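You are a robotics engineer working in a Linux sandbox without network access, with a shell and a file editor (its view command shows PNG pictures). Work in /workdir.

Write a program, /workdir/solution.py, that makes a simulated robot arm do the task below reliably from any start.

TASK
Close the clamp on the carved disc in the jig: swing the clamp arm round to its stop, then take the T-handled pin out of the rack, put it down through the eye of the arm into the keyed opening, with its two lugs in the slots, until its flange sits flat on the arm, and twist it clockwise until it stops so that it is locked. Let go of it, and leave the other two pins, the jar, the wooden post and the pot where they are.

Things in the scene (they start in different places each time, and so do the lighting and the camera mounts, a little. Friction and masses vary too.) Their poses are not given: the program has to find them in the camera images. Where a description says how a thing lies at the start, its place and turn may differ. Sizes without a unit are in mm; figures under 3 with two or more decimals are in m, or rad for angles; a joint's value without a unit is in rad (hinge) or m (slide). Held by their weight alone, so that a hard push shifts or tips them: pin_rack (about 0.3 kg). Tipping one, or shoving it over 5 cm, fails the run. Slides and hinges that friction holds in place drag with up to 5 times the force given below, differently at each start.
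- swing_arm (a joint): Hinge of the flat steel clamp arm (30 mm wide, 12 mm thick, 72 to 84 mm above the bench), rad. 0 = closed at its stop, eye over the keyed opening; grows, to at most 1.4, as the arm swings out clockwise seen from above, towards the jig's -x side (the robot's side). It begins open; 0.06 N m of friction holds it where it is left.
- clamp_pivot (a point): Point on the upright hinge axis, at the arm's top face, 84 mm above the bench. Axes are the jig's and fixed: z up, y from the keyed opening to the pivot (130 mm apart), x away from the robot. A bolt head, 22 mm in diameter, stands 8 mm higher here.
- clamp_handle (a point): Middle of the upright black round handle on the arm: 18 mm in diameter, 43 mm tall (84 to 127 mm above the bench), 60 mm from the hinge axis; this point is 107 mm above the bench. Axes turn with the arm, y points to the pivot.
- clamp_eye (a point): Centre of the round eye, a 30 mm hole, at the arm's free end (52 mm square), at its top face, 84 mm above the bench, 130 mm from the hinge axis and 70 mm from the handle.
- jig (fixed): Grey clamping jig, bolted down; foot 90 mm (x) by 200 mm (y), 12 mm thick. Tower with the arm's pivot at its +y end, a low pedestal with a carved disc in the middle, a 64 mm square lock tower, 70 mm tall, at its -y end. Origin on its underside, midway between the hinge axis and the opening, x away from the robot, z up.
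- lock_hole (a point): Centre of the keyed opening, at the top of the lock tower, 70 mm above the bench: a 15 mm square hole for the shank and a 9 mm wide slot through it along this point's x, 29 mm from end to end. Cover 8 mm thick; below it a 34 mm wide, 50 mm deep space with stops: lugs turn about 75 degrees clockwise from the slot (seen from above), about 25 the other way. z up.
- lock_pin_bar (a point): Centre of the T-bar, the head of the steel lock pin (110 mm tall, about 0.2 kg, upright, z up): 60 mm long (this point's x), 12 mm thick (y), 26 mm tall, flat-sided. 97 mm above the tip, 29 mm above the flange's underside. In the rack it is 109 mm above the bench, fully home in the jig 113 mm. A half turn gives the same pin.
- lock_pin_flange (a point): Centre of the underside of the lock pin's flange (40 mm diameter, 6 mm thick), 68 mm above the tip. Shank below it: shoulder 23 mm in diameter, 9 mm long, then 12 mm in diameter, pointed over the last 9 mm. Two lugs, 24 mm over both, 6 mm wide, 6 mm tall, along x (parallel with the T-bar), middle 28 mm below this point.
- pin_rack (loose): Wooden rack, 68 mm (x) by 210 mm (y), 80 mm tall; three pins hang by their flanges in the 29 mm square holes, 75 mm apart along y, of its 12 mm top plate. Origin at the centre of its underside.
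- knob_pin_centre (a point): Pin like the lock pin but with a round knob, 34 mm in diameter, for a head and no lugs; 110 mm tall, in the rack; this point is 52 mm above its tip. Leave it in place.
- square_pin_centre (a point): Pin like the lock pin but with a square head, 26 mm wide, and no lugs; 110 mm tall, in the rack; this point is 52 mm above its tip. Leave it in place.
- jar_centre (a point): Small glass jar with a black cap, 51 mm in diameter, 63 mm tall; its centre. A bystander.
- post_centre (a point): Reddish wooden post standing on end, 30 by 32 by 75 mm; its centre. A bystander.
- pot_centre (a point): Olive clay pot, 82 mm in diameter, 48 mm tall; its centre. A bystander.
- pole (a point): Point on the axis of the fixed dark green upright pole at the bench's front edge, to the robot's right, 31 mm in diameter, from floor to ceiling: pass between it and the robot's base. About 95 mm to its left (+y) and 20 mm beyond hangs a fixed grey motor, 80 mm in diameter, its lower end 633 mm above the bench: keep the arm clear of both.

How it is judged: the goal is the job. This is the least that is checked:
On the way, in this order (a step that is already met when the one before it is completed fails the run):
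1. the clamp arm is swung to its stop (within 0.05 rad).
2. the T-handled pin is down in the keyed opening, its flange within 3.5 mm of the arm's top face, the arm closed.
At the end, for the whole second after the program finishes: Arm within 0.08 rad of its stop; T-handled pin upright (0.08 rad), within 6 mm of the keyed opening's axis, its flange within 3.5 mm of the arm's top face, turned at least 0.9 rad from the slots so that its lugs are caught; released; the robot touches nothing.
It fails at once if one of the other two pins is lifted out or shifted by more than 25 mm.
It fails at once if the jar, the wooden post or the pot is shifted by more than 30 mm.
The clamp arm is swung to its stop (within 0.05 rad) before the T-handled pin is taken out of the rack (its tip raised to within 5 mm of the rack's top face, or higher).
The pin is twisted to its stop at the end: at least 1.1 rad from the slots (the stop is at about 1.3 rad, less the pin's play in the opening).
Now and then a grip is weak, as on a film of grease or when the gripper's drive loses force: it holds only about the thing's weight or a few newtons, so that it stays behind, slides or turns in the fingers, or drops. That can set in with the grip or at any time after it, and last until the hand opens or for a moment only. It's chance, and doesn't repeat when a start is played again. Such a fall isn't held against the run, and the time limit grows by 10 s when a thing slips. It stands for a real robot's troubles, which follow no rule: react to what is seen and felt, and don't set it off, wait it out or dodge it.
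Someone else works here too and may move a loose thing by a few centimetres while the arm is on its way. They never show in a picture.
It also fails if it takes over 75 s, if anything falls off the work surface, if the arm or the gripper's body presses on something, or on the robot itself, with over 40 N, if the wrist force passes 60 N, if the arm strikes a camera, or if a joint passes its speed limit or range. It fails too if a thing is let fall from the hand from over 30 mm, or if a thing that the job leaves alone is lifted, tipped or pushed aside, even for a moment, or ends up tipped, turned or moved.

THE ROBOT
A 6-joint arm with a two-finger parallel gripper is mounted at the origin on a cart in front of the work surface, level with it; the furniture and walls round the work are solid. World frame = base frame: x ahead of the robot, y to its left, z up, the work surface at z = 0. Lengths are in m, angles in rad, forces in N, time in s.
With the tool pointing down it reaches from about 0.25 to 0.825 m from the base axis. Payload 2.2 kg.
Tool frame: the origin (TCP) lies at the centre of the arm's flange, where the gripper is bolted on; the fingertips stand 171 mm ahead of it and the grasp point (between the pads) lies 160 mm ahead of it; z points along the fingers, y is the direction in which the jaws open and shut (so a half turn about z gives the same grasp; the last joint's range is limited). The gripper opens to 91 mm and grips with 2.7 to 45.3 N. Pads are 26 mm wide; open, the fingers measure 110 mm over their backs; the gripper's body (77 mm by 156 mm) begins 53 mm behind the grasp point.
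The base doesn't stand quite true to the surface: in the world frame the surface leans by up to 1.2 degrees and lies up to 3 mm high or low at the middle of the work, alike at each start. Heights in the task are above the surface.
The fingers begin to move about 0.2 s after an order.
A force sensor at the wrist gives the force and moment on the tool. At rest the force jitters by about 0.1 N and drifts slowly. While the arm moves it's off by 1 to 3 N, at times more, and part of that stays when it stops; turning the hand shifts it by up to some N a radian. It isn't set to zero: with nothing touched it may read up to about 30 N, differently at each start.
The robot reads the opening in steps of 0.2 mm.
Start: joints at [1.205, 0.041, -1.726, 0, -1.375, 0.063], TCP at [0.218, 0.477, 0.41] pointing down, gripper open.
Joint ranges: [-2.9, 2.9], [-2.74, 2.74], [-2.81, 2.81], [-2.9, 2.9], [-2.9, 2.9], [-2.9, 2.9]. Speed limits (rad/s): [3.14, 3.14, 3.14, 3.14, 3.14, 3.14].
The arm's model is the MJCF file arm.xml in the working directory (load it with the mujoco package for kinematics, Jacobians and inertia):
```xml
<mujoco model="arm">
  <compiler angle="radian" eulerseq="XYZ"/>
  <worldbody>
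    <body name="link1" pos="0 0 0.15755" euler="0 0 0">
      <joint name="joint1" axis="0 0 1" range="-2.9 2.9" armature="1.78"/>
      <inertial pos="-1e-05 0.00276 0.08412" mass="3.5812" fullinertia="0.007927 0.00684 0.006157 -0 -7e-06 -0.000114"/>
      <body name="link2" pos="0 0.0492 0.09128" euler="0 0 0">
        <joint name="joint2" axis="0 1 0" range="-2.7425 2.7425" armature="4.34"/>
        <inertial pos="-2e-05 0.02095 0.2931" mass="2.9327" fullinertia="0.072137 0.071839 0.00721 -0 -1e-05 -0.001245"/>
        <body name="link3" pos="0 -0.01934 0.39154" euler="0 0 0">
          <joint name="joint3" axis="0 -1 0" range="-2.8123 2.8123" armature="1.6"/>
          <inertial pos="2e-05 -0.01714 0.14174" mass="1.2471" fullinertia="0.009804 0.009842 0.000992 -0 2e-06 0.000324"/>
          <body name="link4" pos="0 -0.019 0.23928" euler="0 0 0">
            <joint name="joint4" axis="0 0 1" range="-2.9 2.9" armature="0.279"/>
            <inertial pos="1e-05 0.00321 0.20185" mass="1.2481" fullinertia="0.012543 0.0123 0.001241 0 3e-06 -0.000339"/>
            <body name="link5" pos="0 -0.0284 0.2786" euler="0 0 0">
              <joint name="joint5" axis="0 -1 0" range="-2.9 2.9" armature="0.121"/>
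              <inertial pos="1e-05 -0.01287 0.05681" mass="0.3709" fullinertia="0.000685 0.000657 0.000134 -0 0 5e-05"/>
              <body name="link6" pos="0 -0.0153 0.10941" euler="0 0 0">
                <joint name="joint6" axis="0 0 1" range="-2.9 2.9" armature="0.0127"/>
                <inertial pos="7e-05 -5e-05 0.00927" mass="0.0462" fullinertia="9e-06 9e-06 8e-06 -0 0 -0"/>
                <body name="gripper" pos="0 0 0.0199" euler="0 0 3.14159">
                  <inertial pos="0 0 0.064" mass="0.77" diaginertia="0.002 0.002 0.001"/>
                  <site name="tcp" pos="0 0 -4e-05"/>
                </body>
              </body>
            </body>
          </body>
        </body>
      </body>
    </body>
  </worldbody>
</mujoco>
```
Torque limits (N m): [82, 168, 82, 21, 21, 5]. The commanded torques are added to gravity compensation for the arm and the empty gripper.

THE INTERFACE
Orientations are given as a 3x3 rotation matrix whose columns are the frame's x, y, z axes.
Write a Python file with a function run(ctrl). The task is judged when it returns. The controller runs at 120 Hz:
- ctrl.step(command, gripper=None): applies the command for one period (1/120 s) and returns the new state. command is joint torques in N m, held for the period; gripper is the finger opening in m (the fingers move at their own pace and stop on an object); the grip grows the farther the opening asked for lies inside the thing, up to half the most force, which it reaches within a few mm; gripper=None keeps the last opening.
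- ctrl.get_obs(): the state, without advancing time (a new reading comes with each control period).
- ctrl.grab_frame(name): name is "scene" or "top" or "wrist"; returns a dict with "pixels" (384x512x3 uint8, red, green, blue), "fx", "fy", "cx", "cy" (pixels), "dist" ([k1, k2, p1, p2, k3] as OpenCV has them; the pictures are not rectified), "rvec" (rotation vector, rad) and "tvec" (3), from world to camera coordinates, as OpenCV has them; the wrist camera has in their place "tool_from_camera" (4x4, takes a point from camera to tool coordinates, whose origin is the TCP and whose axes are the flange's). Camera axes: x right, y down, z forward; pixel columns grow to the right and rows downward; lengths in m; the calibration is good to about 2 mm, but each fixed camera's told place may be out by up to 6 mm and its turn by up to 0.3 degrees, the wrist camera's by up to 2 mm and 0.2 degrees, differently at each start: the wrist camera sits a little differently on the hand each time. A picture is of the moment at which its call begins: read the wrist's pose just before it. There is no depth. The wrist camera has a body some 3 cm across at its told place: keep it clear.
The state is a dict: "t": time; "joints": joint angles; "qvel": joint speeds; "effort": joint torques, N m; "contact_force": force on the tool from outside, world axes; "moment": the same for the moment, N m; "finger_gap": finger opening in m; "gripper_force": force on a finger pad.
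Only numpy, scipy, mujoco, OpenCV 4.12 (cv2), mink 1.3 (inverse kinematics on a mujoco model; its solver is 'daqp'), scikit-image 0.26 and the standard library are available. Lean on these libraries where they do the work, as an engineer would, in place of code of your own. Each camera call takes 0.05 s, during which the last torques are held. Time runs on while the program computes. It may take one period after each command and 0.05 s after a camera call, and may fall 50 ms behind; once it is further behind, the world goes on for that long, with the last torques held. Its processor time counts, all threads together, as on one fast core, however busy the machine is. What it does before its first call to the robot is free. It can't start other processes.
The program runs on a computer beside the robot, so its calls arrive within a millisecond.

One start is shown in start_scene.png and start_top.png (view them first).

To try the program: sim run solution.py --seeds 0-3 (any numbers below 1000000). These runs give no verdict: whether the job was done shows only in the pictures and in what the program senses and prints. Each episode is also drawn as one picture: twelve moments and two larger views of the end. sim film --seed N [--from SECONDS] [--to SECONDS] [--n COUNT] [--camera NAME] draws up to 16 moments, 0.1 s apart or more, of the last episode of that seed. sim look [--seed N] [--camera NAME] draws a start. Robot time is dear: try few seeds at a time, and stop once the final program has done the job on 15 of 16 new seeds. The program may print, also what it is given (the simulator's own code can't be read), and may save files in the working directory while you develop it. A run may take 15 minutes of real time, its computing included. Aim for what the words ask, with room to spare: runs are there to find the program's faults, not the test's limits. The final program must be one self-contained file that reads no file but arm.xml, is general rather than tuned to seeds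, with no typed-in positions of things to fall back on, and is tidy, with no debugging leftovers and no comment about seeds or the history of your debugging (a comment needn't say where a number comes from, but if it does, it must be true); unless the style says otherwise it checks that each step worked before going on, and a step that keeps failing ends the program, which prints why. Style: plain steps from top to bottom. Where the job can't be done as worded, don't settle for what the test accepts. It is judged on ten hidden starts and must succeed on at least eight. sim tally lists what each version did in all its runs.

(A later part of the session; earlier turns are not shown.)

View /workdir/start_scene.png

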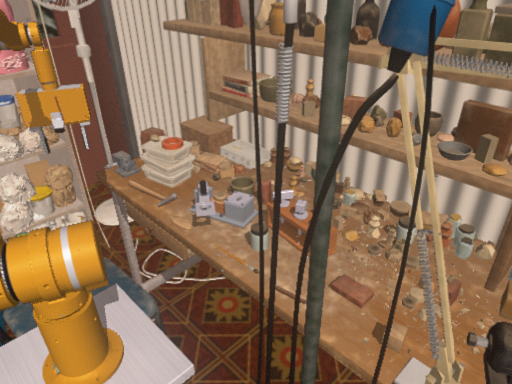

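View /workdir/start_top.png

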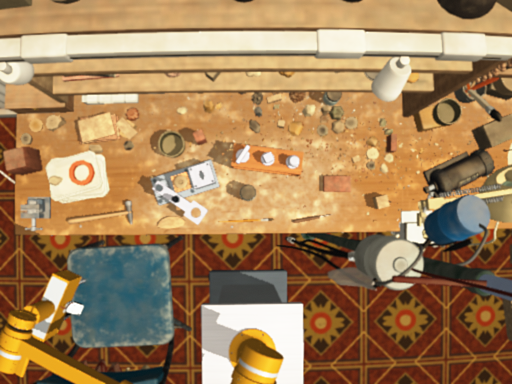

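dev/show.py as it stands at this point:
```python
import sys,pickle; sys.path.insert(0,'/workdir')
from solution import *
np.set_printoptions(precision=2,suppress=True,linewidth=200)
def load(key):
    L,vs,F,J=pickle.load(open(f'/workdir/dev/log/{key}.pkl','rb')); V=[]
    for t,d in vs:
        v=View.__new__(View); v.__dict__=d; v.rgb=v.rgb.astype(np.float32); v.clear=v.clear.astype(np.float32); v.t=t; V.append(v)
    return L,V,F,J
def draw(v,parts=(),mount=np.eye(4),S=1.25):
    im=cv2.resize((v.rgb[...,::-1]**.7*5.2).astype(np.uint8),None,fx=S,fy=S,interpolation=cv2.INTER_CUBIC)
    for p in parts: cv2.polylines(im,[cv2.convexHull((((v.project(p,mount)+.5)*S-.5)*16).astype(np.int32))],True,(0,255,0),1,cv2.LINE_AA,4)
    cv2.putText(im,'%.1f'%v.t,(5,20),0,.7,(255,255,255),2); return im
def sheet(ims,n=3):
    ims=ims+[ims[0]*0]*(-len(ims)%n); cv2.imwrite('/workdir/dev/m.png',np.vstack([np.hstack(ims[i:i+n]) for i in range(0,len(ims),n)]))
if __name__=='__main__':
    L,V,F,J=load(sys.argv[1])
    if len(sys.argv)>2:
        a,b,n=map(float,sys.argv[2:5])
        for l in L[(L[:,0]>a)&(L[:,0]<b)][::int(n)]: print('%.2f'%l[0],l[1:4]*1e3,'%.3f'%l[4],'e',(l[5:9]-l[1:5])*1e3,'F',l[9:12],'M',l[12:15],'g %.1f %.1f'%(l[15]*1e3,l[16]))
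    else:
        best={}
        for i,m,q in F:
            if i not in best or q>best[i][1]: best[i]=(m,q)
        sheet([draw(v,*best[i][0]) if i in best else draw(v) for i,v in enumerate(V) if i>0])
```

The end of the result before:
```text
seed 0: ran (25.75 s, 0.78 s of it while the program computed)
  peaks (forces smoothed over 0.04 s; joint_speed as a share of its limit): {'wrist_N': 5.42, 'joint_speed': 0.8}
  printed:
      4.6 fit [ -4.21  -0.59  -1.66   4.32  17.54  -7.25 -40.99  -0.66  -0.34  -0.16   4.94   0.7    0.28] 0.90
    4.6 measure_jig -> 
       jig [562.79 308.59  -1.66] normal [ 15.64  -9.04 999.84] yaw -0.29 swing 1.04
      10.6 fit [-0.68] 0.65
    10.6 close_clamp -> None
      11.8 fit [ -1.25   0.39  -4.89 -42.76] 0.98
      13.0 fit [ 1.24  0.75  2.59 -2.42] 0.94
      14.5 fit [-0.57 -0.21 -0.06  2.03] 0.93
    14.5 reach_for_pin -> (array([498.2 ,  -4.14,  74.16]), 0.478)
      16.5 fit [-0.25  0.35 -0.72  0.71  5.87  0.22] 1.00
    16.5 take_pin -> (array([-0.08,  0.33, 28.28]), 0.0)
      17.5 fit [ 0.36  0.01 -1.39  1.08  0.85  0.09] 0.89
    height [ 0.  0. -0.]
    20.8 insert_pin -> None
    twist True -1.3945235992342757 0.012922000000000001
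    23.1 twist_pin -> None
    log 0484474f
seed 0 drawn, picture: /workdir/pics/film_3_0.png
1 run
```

```bash
cd /workdir; python dev/show.py 0484474f; python dev/show.py 0484474f 6.5 10 12;  python dev/show.py 0484474f 14.4 24 10
```

View /workdir/dev/m.png

View /workdir/pics/film_3_0.png

```text
6.51 [506.77 292.97 137.04] 0.243 e [-0.05 -0.08 -0.11  0.58] F [-1.04 -0.27 -0.27] M [-0.01  0.01  0.  ] g 36.0 0.0
6.61 [506.66 293.   129.04] 0.243 e [-0.07 -0.03 -0.1   0.66] F [-0.41 -0.33 -0.09] M [ 0. -0. -0.] g 36.0 0.0
6.71 [506.45 293.05 120.94] 0.243 e [ 0.02 -0.01  0.01  0.55] F [0.86 0.04 0.47] M [ 0. -0. -0.] g 36.0 0.0
6.81 [506.37 293.1  112.99] 0.243 e [-0.03  0.01 -0.03  0.69] F [-0.18 -0.4  -0.16] M [0.01 0.02 0.  ] g 36.0 0.0
6.91 [506.3  293.06 107.23] 0.243 e [-0.04  0.1   0.03  0.71] F [-0.29  0.07 -0.31] M [ 0.01  0.01 -0.  ] g 36.0 0.0
7.01 [506.35 293.   107.18] 0.246 e [ 0.02 -0.31 -0.09 -2.26] F [-0.1   0.43  0.45] M [ 0.02  0.   -0.  ] g 36.0 0.0
7.11 [506.68 290.49 106.83] 0.246 e [ 0.28 -0.17  0.23 -2.58] F [-0.25  0.35  0.22] M [0.01 0.02 0.01] g 36.0 0.0
7.21 [507.29 287.81 106.91] 0.244 e [ 0.27  0.07  0.12 -1.14] F [-0.16  0.35  0.17] M [ 0.01  0.01 -0.  ] g 36.0 0.0
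7.31 [507.88 285.31 106.96] 0.244 e [ 0.28  0.14  0.04 -0.65] F [-0.11  0.05 -0.21] M [-0.01  0.01  0.  ] g 36.0 0.0
7.41 [508.26 284.41 106.97] 0.244 e [ 0.15  0.02  0.02 -0.39] F [-0.28  0.6  -0.35] M [0.1  0.03 0.01] g 36.0 0.4
7.51 [508.42 284.15 106.94] 0.252 e [ 0.2  -0.21  0.04  0.11] F [-0.44  2.49 -0.77] M [ 0.37  0.03 -0.02] g 36.0 1.1
7.61 [509.49 281.8  106.86] 0.295 e [ 0.2  -0.26  0.08  0.27] F [-0.57  3.1  -0.79] M [ 0.45  0.06 -0.02] g 36.0 1.3
7.71 [511.61 277.7  106.84] 0.370 e [ 0.19 -0.18  0.03 -0.2 ] F [-2.2   3.76 -0.53] M [0.44 0.2  0.01] g 36.0 1.2
7.81 [514.01 273.45 106.81] 0.449 e [ 0.37 -0.04 -0.01  1.21] F [-0.01  4.96 -0.92] M [ 0.55 -0.13 -0.04] g 36.0 1.1
7.91 [516.96 269.61 106.68] 0.530 e [ 0.31 -0.11  0.03  0.14] F [-2.9   5.07  2.64] M [0.48 0.3  0.  ] g 36.0 1.3
8.01 [520.28 266.08 106.47] 0.611 e [ 0.19 -0.23  0.16 -0.85] F [-6.02  3.28  1.79] M [0.33 0.65 0.05] g 36.0 1.4
8.11 [523.95 262.84 106.28] 0.691 e [ 0.   -0.38  0.27 -0.5 ] F [-6.69  3.71  1.47] M [0.23 0.78 0.06] g 36.0 1.5
8.21 [527.64 259.7  106.19] 0.770 e [ 0.06 -0.33  0.27  0.56] F [-6.97  4.83  0.42] M [0.29 0.59 0.04] g 36.0 1.3
8.31 [531.54 256.9  106.18] 0.850 e [ 0.13 -0.33  0.2   0.91] F [-6.24  4.35 -1.4 ] M [0.29 0.56 0.03] g 36.0 1.3
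8.41 [535.73 254.38 106.05] 0.930 e [ 0.13 -0.27  0.23  1.07] F [-7.23  4.57 -1.2 ] M [0.3  0.54 0.04] g 36.0 1.3
8.51 [540.06 252.31 106.06] 1.010 e [ 0.17 -0.31  0.13  1.04] F [-8.05  5.69 -2.21] M [0.32 0.53 0.05] g 36.0 1.3
8.61 [544.79 250.35 106.08] 1.090 e [-0.04 -0.11  0.03  0.53] F [-8.03  4.89 -3.1 ] M [0.34 0.51 0.03] g 36.0 1.3
8.71 [548.98 249.03 106.03] 1.162 e [-0.08 -0.05  0.    0.31] F [-8.36  4.67 -1.85] M [0.32 0.47 0.02] g 36.0 1.1
8.81 [551.23 248.45 106.06] 1.199 e [-0.17 -0.   -0.07  0.36] F [-7.94  5.26 -1.6 ] M [0.29 0.43 0.03] g 36.0 0.9
8.91 [551.52 248.47 106.06] 1.204 e [-0.14 -0.1  -0.07 -0.13] F [-8.7   4.56 -1.05] M [0.18 0.46 0.04] g 36.0 0.8
9.01 [552.08 248.29 106.02] 1.214 e [-0.13 -0.04 -0.05  0.02] F [-8.81  4.92 -0.14] M [0.29 0.48 0.03] g 36.0 0.9
9.11 [553.06 248.11 106.02] 1.230 e [-0.12 -0.06 -0.06  0.35] F [-9.3   5.3  -0.57] M [0.35 0.48 0.02] g 36.0 1.0
9.21 [553.94 247.92 105.94] 1.247 e [-0.   -0.05  0.    0.21] F [-9.14  5.33 -0.75] M [0.38 0.48 0.02] g 36.0 1.0
9.31 [554.97 247.79 105.96] 1.264 e [-0.03 -0.1  -0.03  0.21] F [-9.02  5.46 -0.73] M [0.39 0.47 0.03] g 36.0 0.9
9.41 [555.95 247.62 105.92] 1.280 e [-0.02 -0.07 -0.01  0.23] F [-9.39  5.81 -0.28] M [0.4  0.47 0.01] g 36.0 1.0
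9.51 [556.31 247.66 105.93] 1.293 e [ 0.34 -0.2  -0.03  0.3 ] F [-11.91   7.94   0.17] M [ 0.81  0.94 -0.02] g 36.0 2.4
9.61 [553.92 247.75 106.3 ] 1.295 e [-0.29  0.56 -0.35 -4.03] F [-6.55  4.12  0.71] M [0.19 0.17 0.03] g 36.0 0.0
9.71 [548.62 249.42 106.2 ] 1.289 e [-0.17  0.38 -0.15 -2.2 ] F [-7.83  4.67 -0.03] M [0.21 0.22 0.03] g 36.0 0.0
9.81 [547.8  249.64 106.14] 1.288 e [-0.17  0.39 -0.05 -1.47] F [-7.5   4.49  0.04] M [0.2  0.19 0.03] g 36.0 0.0
9.91 [548.04 249.76 108.84] 1.288 e [-0.41  0.27  0.44 -1.53] F [-7.89  4.9  -1.2 ] M [0.21 0.19 0.02] g 36.0 0.0
14.41 [498.74  -4.41 103.29] 0.479 e [-0.09  0.01 -0.13 -0.25] F [ 0.3  -0.18  0.1 ] M [-0.01 -0.01  0.  ] g 36.0 0.0
14.53 [498.7   -4.42 103.27] 0.479 e [-0.05  0.02 -0.11 -0.17] F [ 0.31 -0.15  0.17] M [-0.01 -0.01 -0.  ] g 36.0 0.0
14.62 [498.68  -4.44 103.25] 0.479 e [-0.03  0.03 -0.1  -0.16] F [ 0.26 -0.18  0.08] M [-0.01 -0.01 -0.01] g 36.0 0.0
14.70 [498.7   -4.38 103.23] 0.479 e [-0.04 -0.03 -0.07 -0.32] F [ 0.25 -0.23  0.08] M [ 0.   -0.   -0.01] g 36.0 0.0
14.78 [498.7   -4.43 103.28] 0.479 e [-0.05  0.03 -0.12 -0.24] F [ 0.26 -0.19  0.04] M [-0.01 -0.01 -0.  ] g 31.5 0.0
14.87 [498.73  -4.39 103.28] 0.479 e [-0.07 -0.02 -0.12 -0.31] F [ 0.2  -0.19  0.01] M [-0.01 -0.01 -0.  ] g 23.1 0.0
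14.95 [498.67  -4.38 103.22] 0.479 e [-0.01 -0.02 -0.07 -0.19] F [0.09 0.05 0.06] M [0.08 0.04 0.  ] g 14.0 0.8
15.03 [498.74  -4.42 103.28] 0.479 e [-0.08  0.01 -0.12 -0.25] F [ 0.18 -0.29 -0.04] M [-0.03 -0.02 -0.01] g 12.0 22.6
15.12 [498.74  -4.43 103.29] 0.479 e [-0.08  0.02  0.19 -0.23] F [ 0.27 -0.19 -0.15] M [-0.03 -0.01 -0.01] g 12.0 22.7
15.20 [498.43  -4.41 105.26] 0.479 e [ 0.27 -0.02  0.74 -0.28] F [ 0.24 -0.05 -2.4 ] M [-0.01  0.01 -0.  ] g 12.0 22.7
15.28 [498.74  -4.4  111.93] 0.479 e [ 0.06 -0.09  0.34 -0.43] F [ 0.41  0.09 -2.61] M [-0.01 -0.02 -0.  ] g 12.0 22.7
15.37 [498.92  -4.34 122.08] 0.479 e [ 0.03 -0.24  0.22 -0.61] F [ 0.47 -0.58 -2.71] M [-0.   -0.01 -0.  ] g 12.0 22.7
15.45 [499.12  -4.54 134.41] 0.479 e [ 0.03 -0.15  0.11 -0.36] F [ 0.75  0.05 -1.41] M [-0.01 -0.   -0.01] g 12.0 22.7
15.53 [499.25  -4.6  146.93] 0.479 e [ 0.09 -0.2   0.14 -0.4 ] F [-0.17 -0.35 -2.02] M [-0.01  0.   -0.01] g 12.0 22.7
15.62 [499.54  -4.78 159.57] 0.479 e [-0.   -0.14  0.05 -0.24] F [ 1.3  -0.59 -1.6 ] M [-0.02 -0.01 -0.  ] g 12.0 22.7
15.70 [499.72  -4.84 172.14] 0.479 e [ 0.02 -0.19  0.03 -0.4 ] F [ 0.86 -0.32 -2.12] M [-0.   -0.02 -0.01] g 12.0 22.7
15.78 [499.89  -4.91 184.64] 0.479 e [ 0.04 -0.24  0.07 -0.33] F [ 0.98  0.22 -1.97] M [-0.01  0.    0.  ] g 12.0 22.7
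15.87 [500.13  -5.09 197.26] 0.479 e [-0.   -0.17 -0.   -0.25] F [ 0.89  0.34 -2.31] M [-0.02 -0.01 -0.01] g 12.0 22.7
15.95 [500.32  -5.15 209.67] 0.479 e [ 0.   -0.22 -0.01 -0.36] F [ 0.55  0.21 -2.14] M [-0.   -0.01 -0.01] g 12.0 22.7
16.03 [500.49  -5.2  220.29] 0.479 e [-0.   -0.26 -0.01 -0.3 ] F [ 0.43 -0.34 -1.19] M [-0.01 -0.01 -0.01] g 12.0 22.7
16.12 [500.54  -5.19 227.34] 0.479 e [ 0.05 -0.34  0.03 -0.54] F [ 0.7  -0.12 -0.99] M [-0.   -0.01 -0.01] g 12.0 22.7
16.20 [500.61  -5.33 230.56] 0.479 e [ 0.04 -0.22 -0.01 -0.67] F [ 0.38 -0.32 -1.69] M [-0.02 -0.01 -0.  ] g 12.0 22.7
16.28 [500.6   -5.48 231.  ] 0.479 e [ 0.06 -0.08  0.14 -0.8 ] F [ 0.2  -0.14 -1.81] M [-0.01  0.   -0.01] g 12.0 22.7
16.37 [500.59  -5.48 231.  ] 0.479 e [ 0.07 -0.08  0.14 -0.76] F [ 0.26 -0.13 -1.8 ] M [-0.   -0.01 -0.01] g 12.0 22.7
16.49 [500.62  -5.42 231.  ] 0.479 e [ 0.04 -0.11  0.13 -0.96] F [ 0.23 -0.13 -1.82] M [-0.   -0.   -0.01] g 12.0 22.7
16.57 [500.63  -3.03 230.99] 0.469 e [ 0.18  0.28  0.19 -1.24] F [-0.06 -1.44 -1.88] M [-0.14 -0.01  0.  ] g 12.0 22.6
16.66 [501.36   8.59 231.17] 0.422 e [ 0.06  0.25  0.2  -0.57] F [ 0.37 -2.18 -1.61] M [-0.19 -0.    0.  ] g 12.0 22.6
16.74 [503.03  32.   231.66] 0.329 e [-0.37  0.15  0.1  -0.13] F [ 1.01 -1.36 -1.88] M [-0.2  -0.04  0.  ] g 12.0 22.6
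16.82 [504.39  65.29 232.28] 0.198 e [ 0.02 -0.09  0.04 -0.03] F [ 2.06 -1.58 -0.49] M [-0.14 -0.01 -0.01] g 12.0 22.6
16.91 [506.27 101.04 232.94] 0.056 e [ 0.09  1.17 -0.   -4.47] F [ 3.57 -3.42 -1.9 ] M [-0.12 -0.03 -0.02] g 12.0 22.6
16.99 [508.18 137.32 233.54] -0.087 e [ 0.06  0.33 -0.   -1.12] F [ 2.28 -5.   -1.87] M [-0.17 -0.03 -0.02] g 12.0 22.6
17.07 [509.74 165.43 234.01] -0.198 e [-0.02 -0.08 -0.01 -0.02] F [ 3.09 -5.3  -1.04] M [ 0.   -0.05 -0.03] g 12.0 22.7
17.16 [510.61 181.48 234.24] -0.262 e [-0.04  0.08  0.03 -0.04] F [ 2.38 -3.58 -0.72] M [-0.05 -0.03 -0.03] g 12.0 22.7
17.24 [510.99 187.18 234.42] -0.284 e [-0.11  0.05 -0.06 -0.47] F [ 2.58 -5.66 -1.97] M [-0.11 -0.02 -0.03] g 12.0 22.7
17.32 [511.02 187.55 234.44] -0.286 e [-0.12  0.12 -0.07 -0.39] F [ 2.49 -6.53 -2.07] M [-0.22 -0.04 -0.02] g 12.0 22.6
17.41 [511.02 187.54 234.41] -0.286 e [-0.13  0.14 -0.04 -0.39] F [ 2.51 -6.52 -2.04] M [-0.22 -0.01 -0.03] g 12.0 22.7
17.53 [511.05 187.55 234.26] -0.286 e [-0.04  0.09 -0.2  -0.43] F [ 2.46 -6.44 -1.84] M [-0.23 -0.01 -0.02] g 12.0 22.7
17.62 [512.06 187.22 230.53] -0.287 e [ 0.26  0.05 -0.14  1.02] F [ 2.19 -5.53 -1.53] M [-0.21  0.03 -0.02] g 12.0 22.6
17.70 [515.54 186.18 220.87] -0.288 e [0.18 0.13 0.03 1.54] F [ 1.1  -5.85 -1.34] M [-0.21  0.01 -0.02] g 12.0 22.7
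17.78 [520.53 184.84 207.26] -0.287 e [0.07 0.1  0.01 0.34] F [ 1.86 -6.33 -2.23] M [-0.22 -0.02 -0.02] g 12.0 22.6
17.87 [525.28 183.47 194.16] -0.286 e [0.02 0.14 0.   0.21] F [ 3.18 -5.79 -2.68] M [-0.23 -0.05 -0.02] g 12.0 22.7
17.95 [528.34 182.66 185.86] -0.286 e [-0.06  0.11 -0.03 -0.05] F [ 2.6  -5.45 -2.34] M [-0.22 -0.05 -0.03] g 12.0 22.7
18.03 [529.32 182.45 183.22] -0.286 e [-0.07  0.04 -0.09 -0.01] F [ 2.46 -6.34 -2.28] M [-0.23 -0.05 -0.02] g 12.0 22.6
18.12 [529.38 182.46 183.2 ] -0.286 e [-0.1   0.02 -0.17  0.03] F [ 2.56 -6.19 -1.7 ] M [-0.21 -0.03 -0.02] g 12.0 22.6
18.20 [529.41 182.47 183.21] -0.286 e [-0.13  0.01 -0.21  0.01] F [-0.12 -0.13 -0.14] M [-0.01  0.01 -0.  ] g 12.0 22.7
18.28 [529.16 182.39 181.35] -0.286 e [0.1  0.11 0.23 0.  ] F [-0.05 -0.27 -0.16] M [-0.01  0.   -0.  ] g 12.0 22.6
18.37 [529.21 182.39 178.96] -0.286 e [0.01 0.13 0.11 0.11] F [-0.07 -0.3   0.39] M [-0.01 -0.   -0.  ] g 12.0 22.6
18.45 [529.18 182.39 176.43] -0.286 e [0.   0.16 0.14 0.17] F [-0.52 -0.04  0.14] M [-0.01  0.01 -0.01] g 12.0 22.6
18.53 [529.19 182.4  174.06] -0.286 e [-0.04  0.17  0.01  0.21] F [-0.34 -0.16  0.11] M [-0.   -0.   -0.01] g 12.0 22.7
18.62 [529.19 182.4  171.55] -0.287 e [-0.09  0.19  0.02  0.44] F [-0.45  0.22 -0.04] M [-0.02  0.01 -0.01] g 12.0 22.6
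18.70 [529.1  182.56 169.02] -0.287 e [-0.03  0.05  0.05  0.66] F [-0.16 -0.01 -0.35] M [-0.    0.01 -0.  ] g 12.0 22.7
18.78 [529.08 182.56 166.59] -0.287 e [-0.06  0.07 -0.03  0.9 ] F [-0.22 -0.09  0.25] M [-0.01  0.   -0.  ] g 12.0 22.7
18.87 [528.98 182.52 164.02] -0.287 e [0.   0.14 0.03 0.94] F [-0.32  0.43 -0.36] M [-0.02  0.    0.  ] g 12.0 22.7
18.95 [529.   182.51 161.53] -0.287 e [-0.05  0.17  0.03  0.99] F [ 0.1   0.08 -0.3 ] M [-0.02  0.   -0.  ] g 12.0 22.7
19.03 [529.   182.53 159.06] -0.287 e [-0.09  0.17 -0.01  1.  ] F [-0.28 -0.31 -0.21] M [-0.01 -0.   -0.01] g 12.0 22.6
19.12 [528.93 182.47 156.54] -0.287 e [-0.06  0.25  0.01  1.1 ] F [-0.43 -0.32  0.05] M [-0.01  0.01 -0.01] g 12.0 22.7
19.20 [528.87 182.65 154.07] -0.287 e [-0.04  0.1  -0.03  0.85] F [-0.59 -0.07  0.17] M [ 0.    0.   -0.01] g 12.0 22.6
19.28 [528.83 182.77 151.53] -0.287 e [-0.04 -0.    0.01  0.75] F [-0.66  0.   -0.3 ] M [-0.01 -0.   -0.  ] g 12.0 22.6
19.37 [528.77 182.74 149.03] -0.287 e [-0.02  0.05  0.01  0.8 ] F [-0.41 -0.36 -0.75] M [-0.01  0.01 -0.01] g 12.0 22.6
19.45 [528.67 182.77 146.51] -0.287 e [0.05 0.05 0.03 0.77] F [-0.38  0.13 -0.35] M [-0.01  0.   -0.  ] g 12.0 22.7
19.53 [528.65 182.86 144.05] -0.287 e [ 0.03 -0.02 -0.01  0.72] F [-0.23 -0.25 -0.15] M [-0.01 -0.   -0.  ] g 12.0 22.7
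19.62 [528.66 182.84 141.52] -0.287 e [-0.03  0.02  0.01  0.77] F [ 0.09  0.23 -0.43] M [ 0.    0.   -0.01] g 12.0 22.7
19.70 [528.6  182.8  139.01] -0.287 e [-0.    0.08  0.02  0.93] F [-0.24 -0.07 -0.43] M [-0.01  0.   -0.  ] g 12.0 22.6
19.78 [528.6  182.77 136.54] -0.287 e [-0.05  0.13 -0.01  0.93] F [-0.22 -0.17 -0.18] M [-0.01  0.01  0.  ] g 12.0 22.6
19.87 [528.49 182.93 134.  ] -0.287 e [0.02 0.   0.02 0.64] F [-0.57 -0.49 -0.59] M [-0.01  0.01  0.  ] g 12.0 22.6
19.95 [528.51 182.99 131.57] -0.287 e [-0.03 -0.04 -0.05  0.68] F [-0.34 -0.42 -0.06] M [-0.01  0.   -0.  ] g 12.0 22.7
20.03 [528.48 182.93 129.04] -0.287 e [-0.04  0.05 -0.02  0.8 ] F [-0.21 -0.15 -0.26] M [-0.01  0.01 -0.01] g 12.0 22.7
20.12 [528.39 183.07 126.52] -0.287 e [ 0.01 -0.08 -0.    1.07] F [ 0.12 -0.33 -0.16] M [-0.    0.01 -0.01] g 12.0 22.7
20.20 [528.32 183.12 124.01] -0.287 e [ 0.04 -0.1   0.    1.25] F [-0.17 -0.44  0.06] M [-0.03  0.   -0.  ] g 12.0 22.7
20.28 [528.32 183.14 121.52] -0.287 e [-0.   -0.1  -0.    1.21] F [-0.19 -0.42 -0.03] M [-0.01  0.01 -0.  ] g 12.0 22.7
20.37 [528.24 183.11 118.99] -0.288 e [ 0.04 -0.05  0.03  1.36] F [-0.33 -0.4  -0.1 ] M [-0.02  0.   -0.  ] g 12.0 22.7
20.45 [528.2  183.18 116.51] -0.287 e [ 0.04 -0.1   0.    1.18] F [-0.22  0.12 -0.12] M [-0.01 -0.   -0.01] g 12.0 22.6
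20.53 [528.2  183.14 114.01] -0.286 e [ 0.01 -0.03 -0.01 -0.11] F [-0.24 -0.33 -0.03] M [-0.01 -0.   -0.01] g 12.0 22.6
20.62 [528.13 183.17 111.49] -0.285 e [ 0.03 -0.04  0.02 -1.39] F [ 0.29 -0.18 -0.41] M [-0.02 -0.   -0.01] g 12.0 22.6
20.70 [528.1  183.26 109.03] -0.285 e [ 0.03 -0.11 -0.03 -1.45] F [ 0.24 -0.04 -0.43] M [ 0.  0. -0.] g 12.0 22.7
20.78 [528.25 183.2  107.23] -0.285 e [-0.16 -0.03 -0.48 -1.37] F [-0.12 -0.88  6.45] M [-0.11 -0.04 -0.01] g 12.0 22.7
20.87 [528.03 183.22 107.05] -0.285 e [ 0.06 -0.05 -0.01 -1.38] F [-0.12 -0.08 -0.11] M [ 0.   -0.01 -0.01] g 12.2 22.6
20.95 [528.07 183.21 107.11] -0.285 e [ 0.02 -0.03  0.33 -1.4 ] F [-0.36 -0.16 -0.3 ] M [-0.02  0.01 -0.01] g 12.2 22.6
21.03 [528.1  183.25 107.15] -0.285 e [-0.01 -0.07  0.3  -4.46] F [-0.27 -0.02 -0.1 ] M [-0.01 -0.   -0.  ] g 12.2 22.6
21.12 [528.08 183.23 107.13] -0.314 e [ 0.01 -0.06  0.32 -7.42] F [ 0.47 -0.14 -0.03] M [-0.01  0.01 -0.  ] g 12.2 22.6
21.20 [528.06 183.23 107.11] -0.379 e [ 0.03 -0.06  0.34 -3.99] F [ 0.06 -1.03  0.31] M [-0.02  0.   -0.01] g 12.2 22.6
21.28 [528.09 183.24 107.15] -0.446 e [-0.01 -0.07  0.3  -2.12] F [-0.01 -0.94  0.06] M [-0.04  0.02 -0.01] g 12.2 22.6
21.37 [528.13 183.24 107.3 ] -0.511 e [-0.04 -0.07  0.15 -0.99] F [-0.5  -1.94  0.32] M [-0.06  0.02  0.  ] g 12.2 22.6
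21.45 [528.13 183.21 107.37] -0.576 e [-0.04 -0.03  0.08 -0.47] F [-0.9  -2.45 -0.09] M [-0.07  0.05  0.  ] g 12.2 22.6
21.53 [528.14 183.25 107.42] -0.641 e [-0.05 -0.07  0.03 -0.21] F [-1.55 -2.81 -0.27] M [-0.09  0.06 -0.  ] g 12.2 22.6
21.62 [528.14 183.24 107.43] -0.706 e [-0.05 -0.06  0.02 -0.16] F [-1.1  -3.12 -0.29] M [-0.1   0.07 -0.01] g 12.2 22.6
21.70 [528.14 183.23 107.39] -0.771 e [-0.05 -0.06  0.06 -0.05] F [-1.62 -3.94 -0.11] M [-0.12  0.07 -0.  ] g 12.2 22.6
21.78 [528.15 183.24 107.53] -0.835 e [-0.06 -0.12 -0.08 -0.05] F [-1.34 -3.76  0.02] M [-0.12  0.08  0.  ] g 12.2 22.6
21.87 [528.19 183.27 107.58] -0.900 e [-0.1  -0.26 -0.13 -0.25] F [-1.38 -5.04  0.43] M [-0.15  0.11  0.  ] g 12.2 22.6
21.95 [528.25 183.28 107.74] -0.964 e [-0.16 -0.49 -0.29 -0.52] F [-2.   -5.02  0.55] M [-0.15  0.12 -0.  ] g 12.2 22.6
22.03 [528.3  183.09 107.75] -1.029 e [-0.21 -0.53 -0.3  -0.57] F [-2.93 -5.56  0.09] M [-0.16  0.14 -0.  ] g 12.2 22.6
22.12 [527.94 182.36 107.41] -1.094 e [ 0.15 -0.13  0.04 -0.11] F [-2.83 -6.73 -0.03] M [-0.16  0.15 -0.  ] g 12.2 22.6
22.20 [527.98 181.89 107.46] -1.158 e [ 0.11 -0.02 -0.01  0.05] F [-3.41 -6.22 -0.65] M [-0.13  0.15 -0.  ] g 12.2 22.6
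22.28 [527.95 181.5  107.43] -1.223 e [ 0.1  -0.01  0.02  0.08] F [-3.98 -6.63  0.22] M [-0.1   0.14  0.  ] g 12.2 22.6
22.37 [527.96 181.3  107.49] -1.287 e [ 0.05 -0.15 -0.04 -0.09] F [-4.13 -5.63  0.16] M [-0.01  0.1   0.  ] g 12.2 22.6
22.45 [527.9  181.   107.57] -1.352 e [ 0.02 -0.14 -0.12 -0.23] F [-4.24 -5.78  1.08] M [0.07 0.02 0.01] g 12.2 22.7
22.53 [527.86 180.79 107.68] -1.416 e [-0.06 -0.22 -0.23 -0.29] F [-4.2  -5.64  2.35] M [ 0.18 -0.05  0.  ] g 12.2 22.7
22.62 [527.79 180.58 107.71] -1.481 e [-0.13 -0.29 -0.26 -0.32] F [-5.22 -5.73  3.7 ] M [ 0.28 -0.12  0.01] g 12.2 22.7
22.70 [527.57 180.29 107.77] -1.545 e [-0.09 -0.28 -0.32 -0.46] F [-4.74 -5.22  5.1 ] M [ 0.38 -0.13  0.02] g 12.4 22.7
22.78 [527.29 180.09 107.7 ] -1.609 e [-0.01 -0.27 -0.25 -1.05] F [-5.11 -5.11  5.4 ] M [ 0.47 -0.16  0.04] g 12.4 22.7
22.87 [527.25 179.92 107.66] -1.669 e [-0.1  -0.25 -0.21 -5.71] F [-4.11 -4.45  4.44] M [ 0.44 -0.29  0.22] g 12.7 22.7
22.95 [527.26 179.85 107.65] -1.682 e [-0.09 -0.16 -0.16 -4.98] F [-4.94 -5.75  4.29] M [ 0.27 -0.29  0.26] g 12.7 22.7
23.03 [527.25 179.86 107.63] -1.681 e [ 0.02 -0.01  0.03 -0.27] F [-4.97 -5.82  4.29] M [ 0.26 -0.28  0.26] g 12.7 22.7
23.12 [527.25 179.87 107.64] -1.681 e [0.04 0.   0.04 0.36] F [-4.93 -5.84  4.24] M [ 0.26 -0.28  0.26] g 12.7 22.7
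23.20 [527.24 179.84 107.66] -1.681 e [0.04 0.03 0.02 0.37] F [-5.   -5.86  4.32] M [ 0.26 -0.29  0.26] g 12.7 22.7
23.28 [527.27 179.84 107.66] -1.681 e [0.02 0.04 0.02 0.38] F [-4.95 -5.86  4.23] M [ 0.26 -0.28  0.26] g 12.7 22.7
23.37 [527.1  179.76 107.55] -1.682 e [0.19 0.11 0.13 0.73] F [-7.45 -7.99  1.93] M [-0.15  0.27  0.03] g 18.0 0.2
23.45 [527.04 179.67 107.47] -1.682 e [0.24 0.21 0.21 0.72] F [-7.75 -8.32  1.84] M [-0.18  0.31  0.02] g 26.6 0.0
23.53 [527.02 179.7  107.44] -1.682 e [0.26 0.17 0.24 0.85] F [-7.81 -8.21  1.61] M [-0.19  0.32  0.01] g 34.0 0.0
23.62 [527.05 179.68 107.48] -1.682 e [0.24 0.19 0.21 0.85] F [-7.67 -8.38  1.73] M [-0.18  0.31  0.01] g 35.7 0.0
23.70 [527.05 179.67 107.47] -1.682 e [0.24 0.2  0.24 0.85] F [-7.82 -8.47  1.83] M [-0.19  0.31  0.01] g 35.9 0.0
23.78 [527.35 179.83 109.31] -1.682 e [-0.06  0.04  0.45  0.78] F [-7.49 -7.99  1.23] M [-0.19  0.31  0.01] g 36.0 0.0
23.87 [527.4  179.87 117.44] -1.682 e [-0.11 -0.    0.28  0.52] F [-7.4 -8.2  1. ] M [-0.19  0.32  0.01] g 36.0 0.0
23.95 [527.36 179.91 131.46] -1.682 e [-0.08 -0.04  0.13  0.62] F [-6.55 -9.1   1.  ] M [-0.19  0.31  0.01] g 36.0 0.0
```

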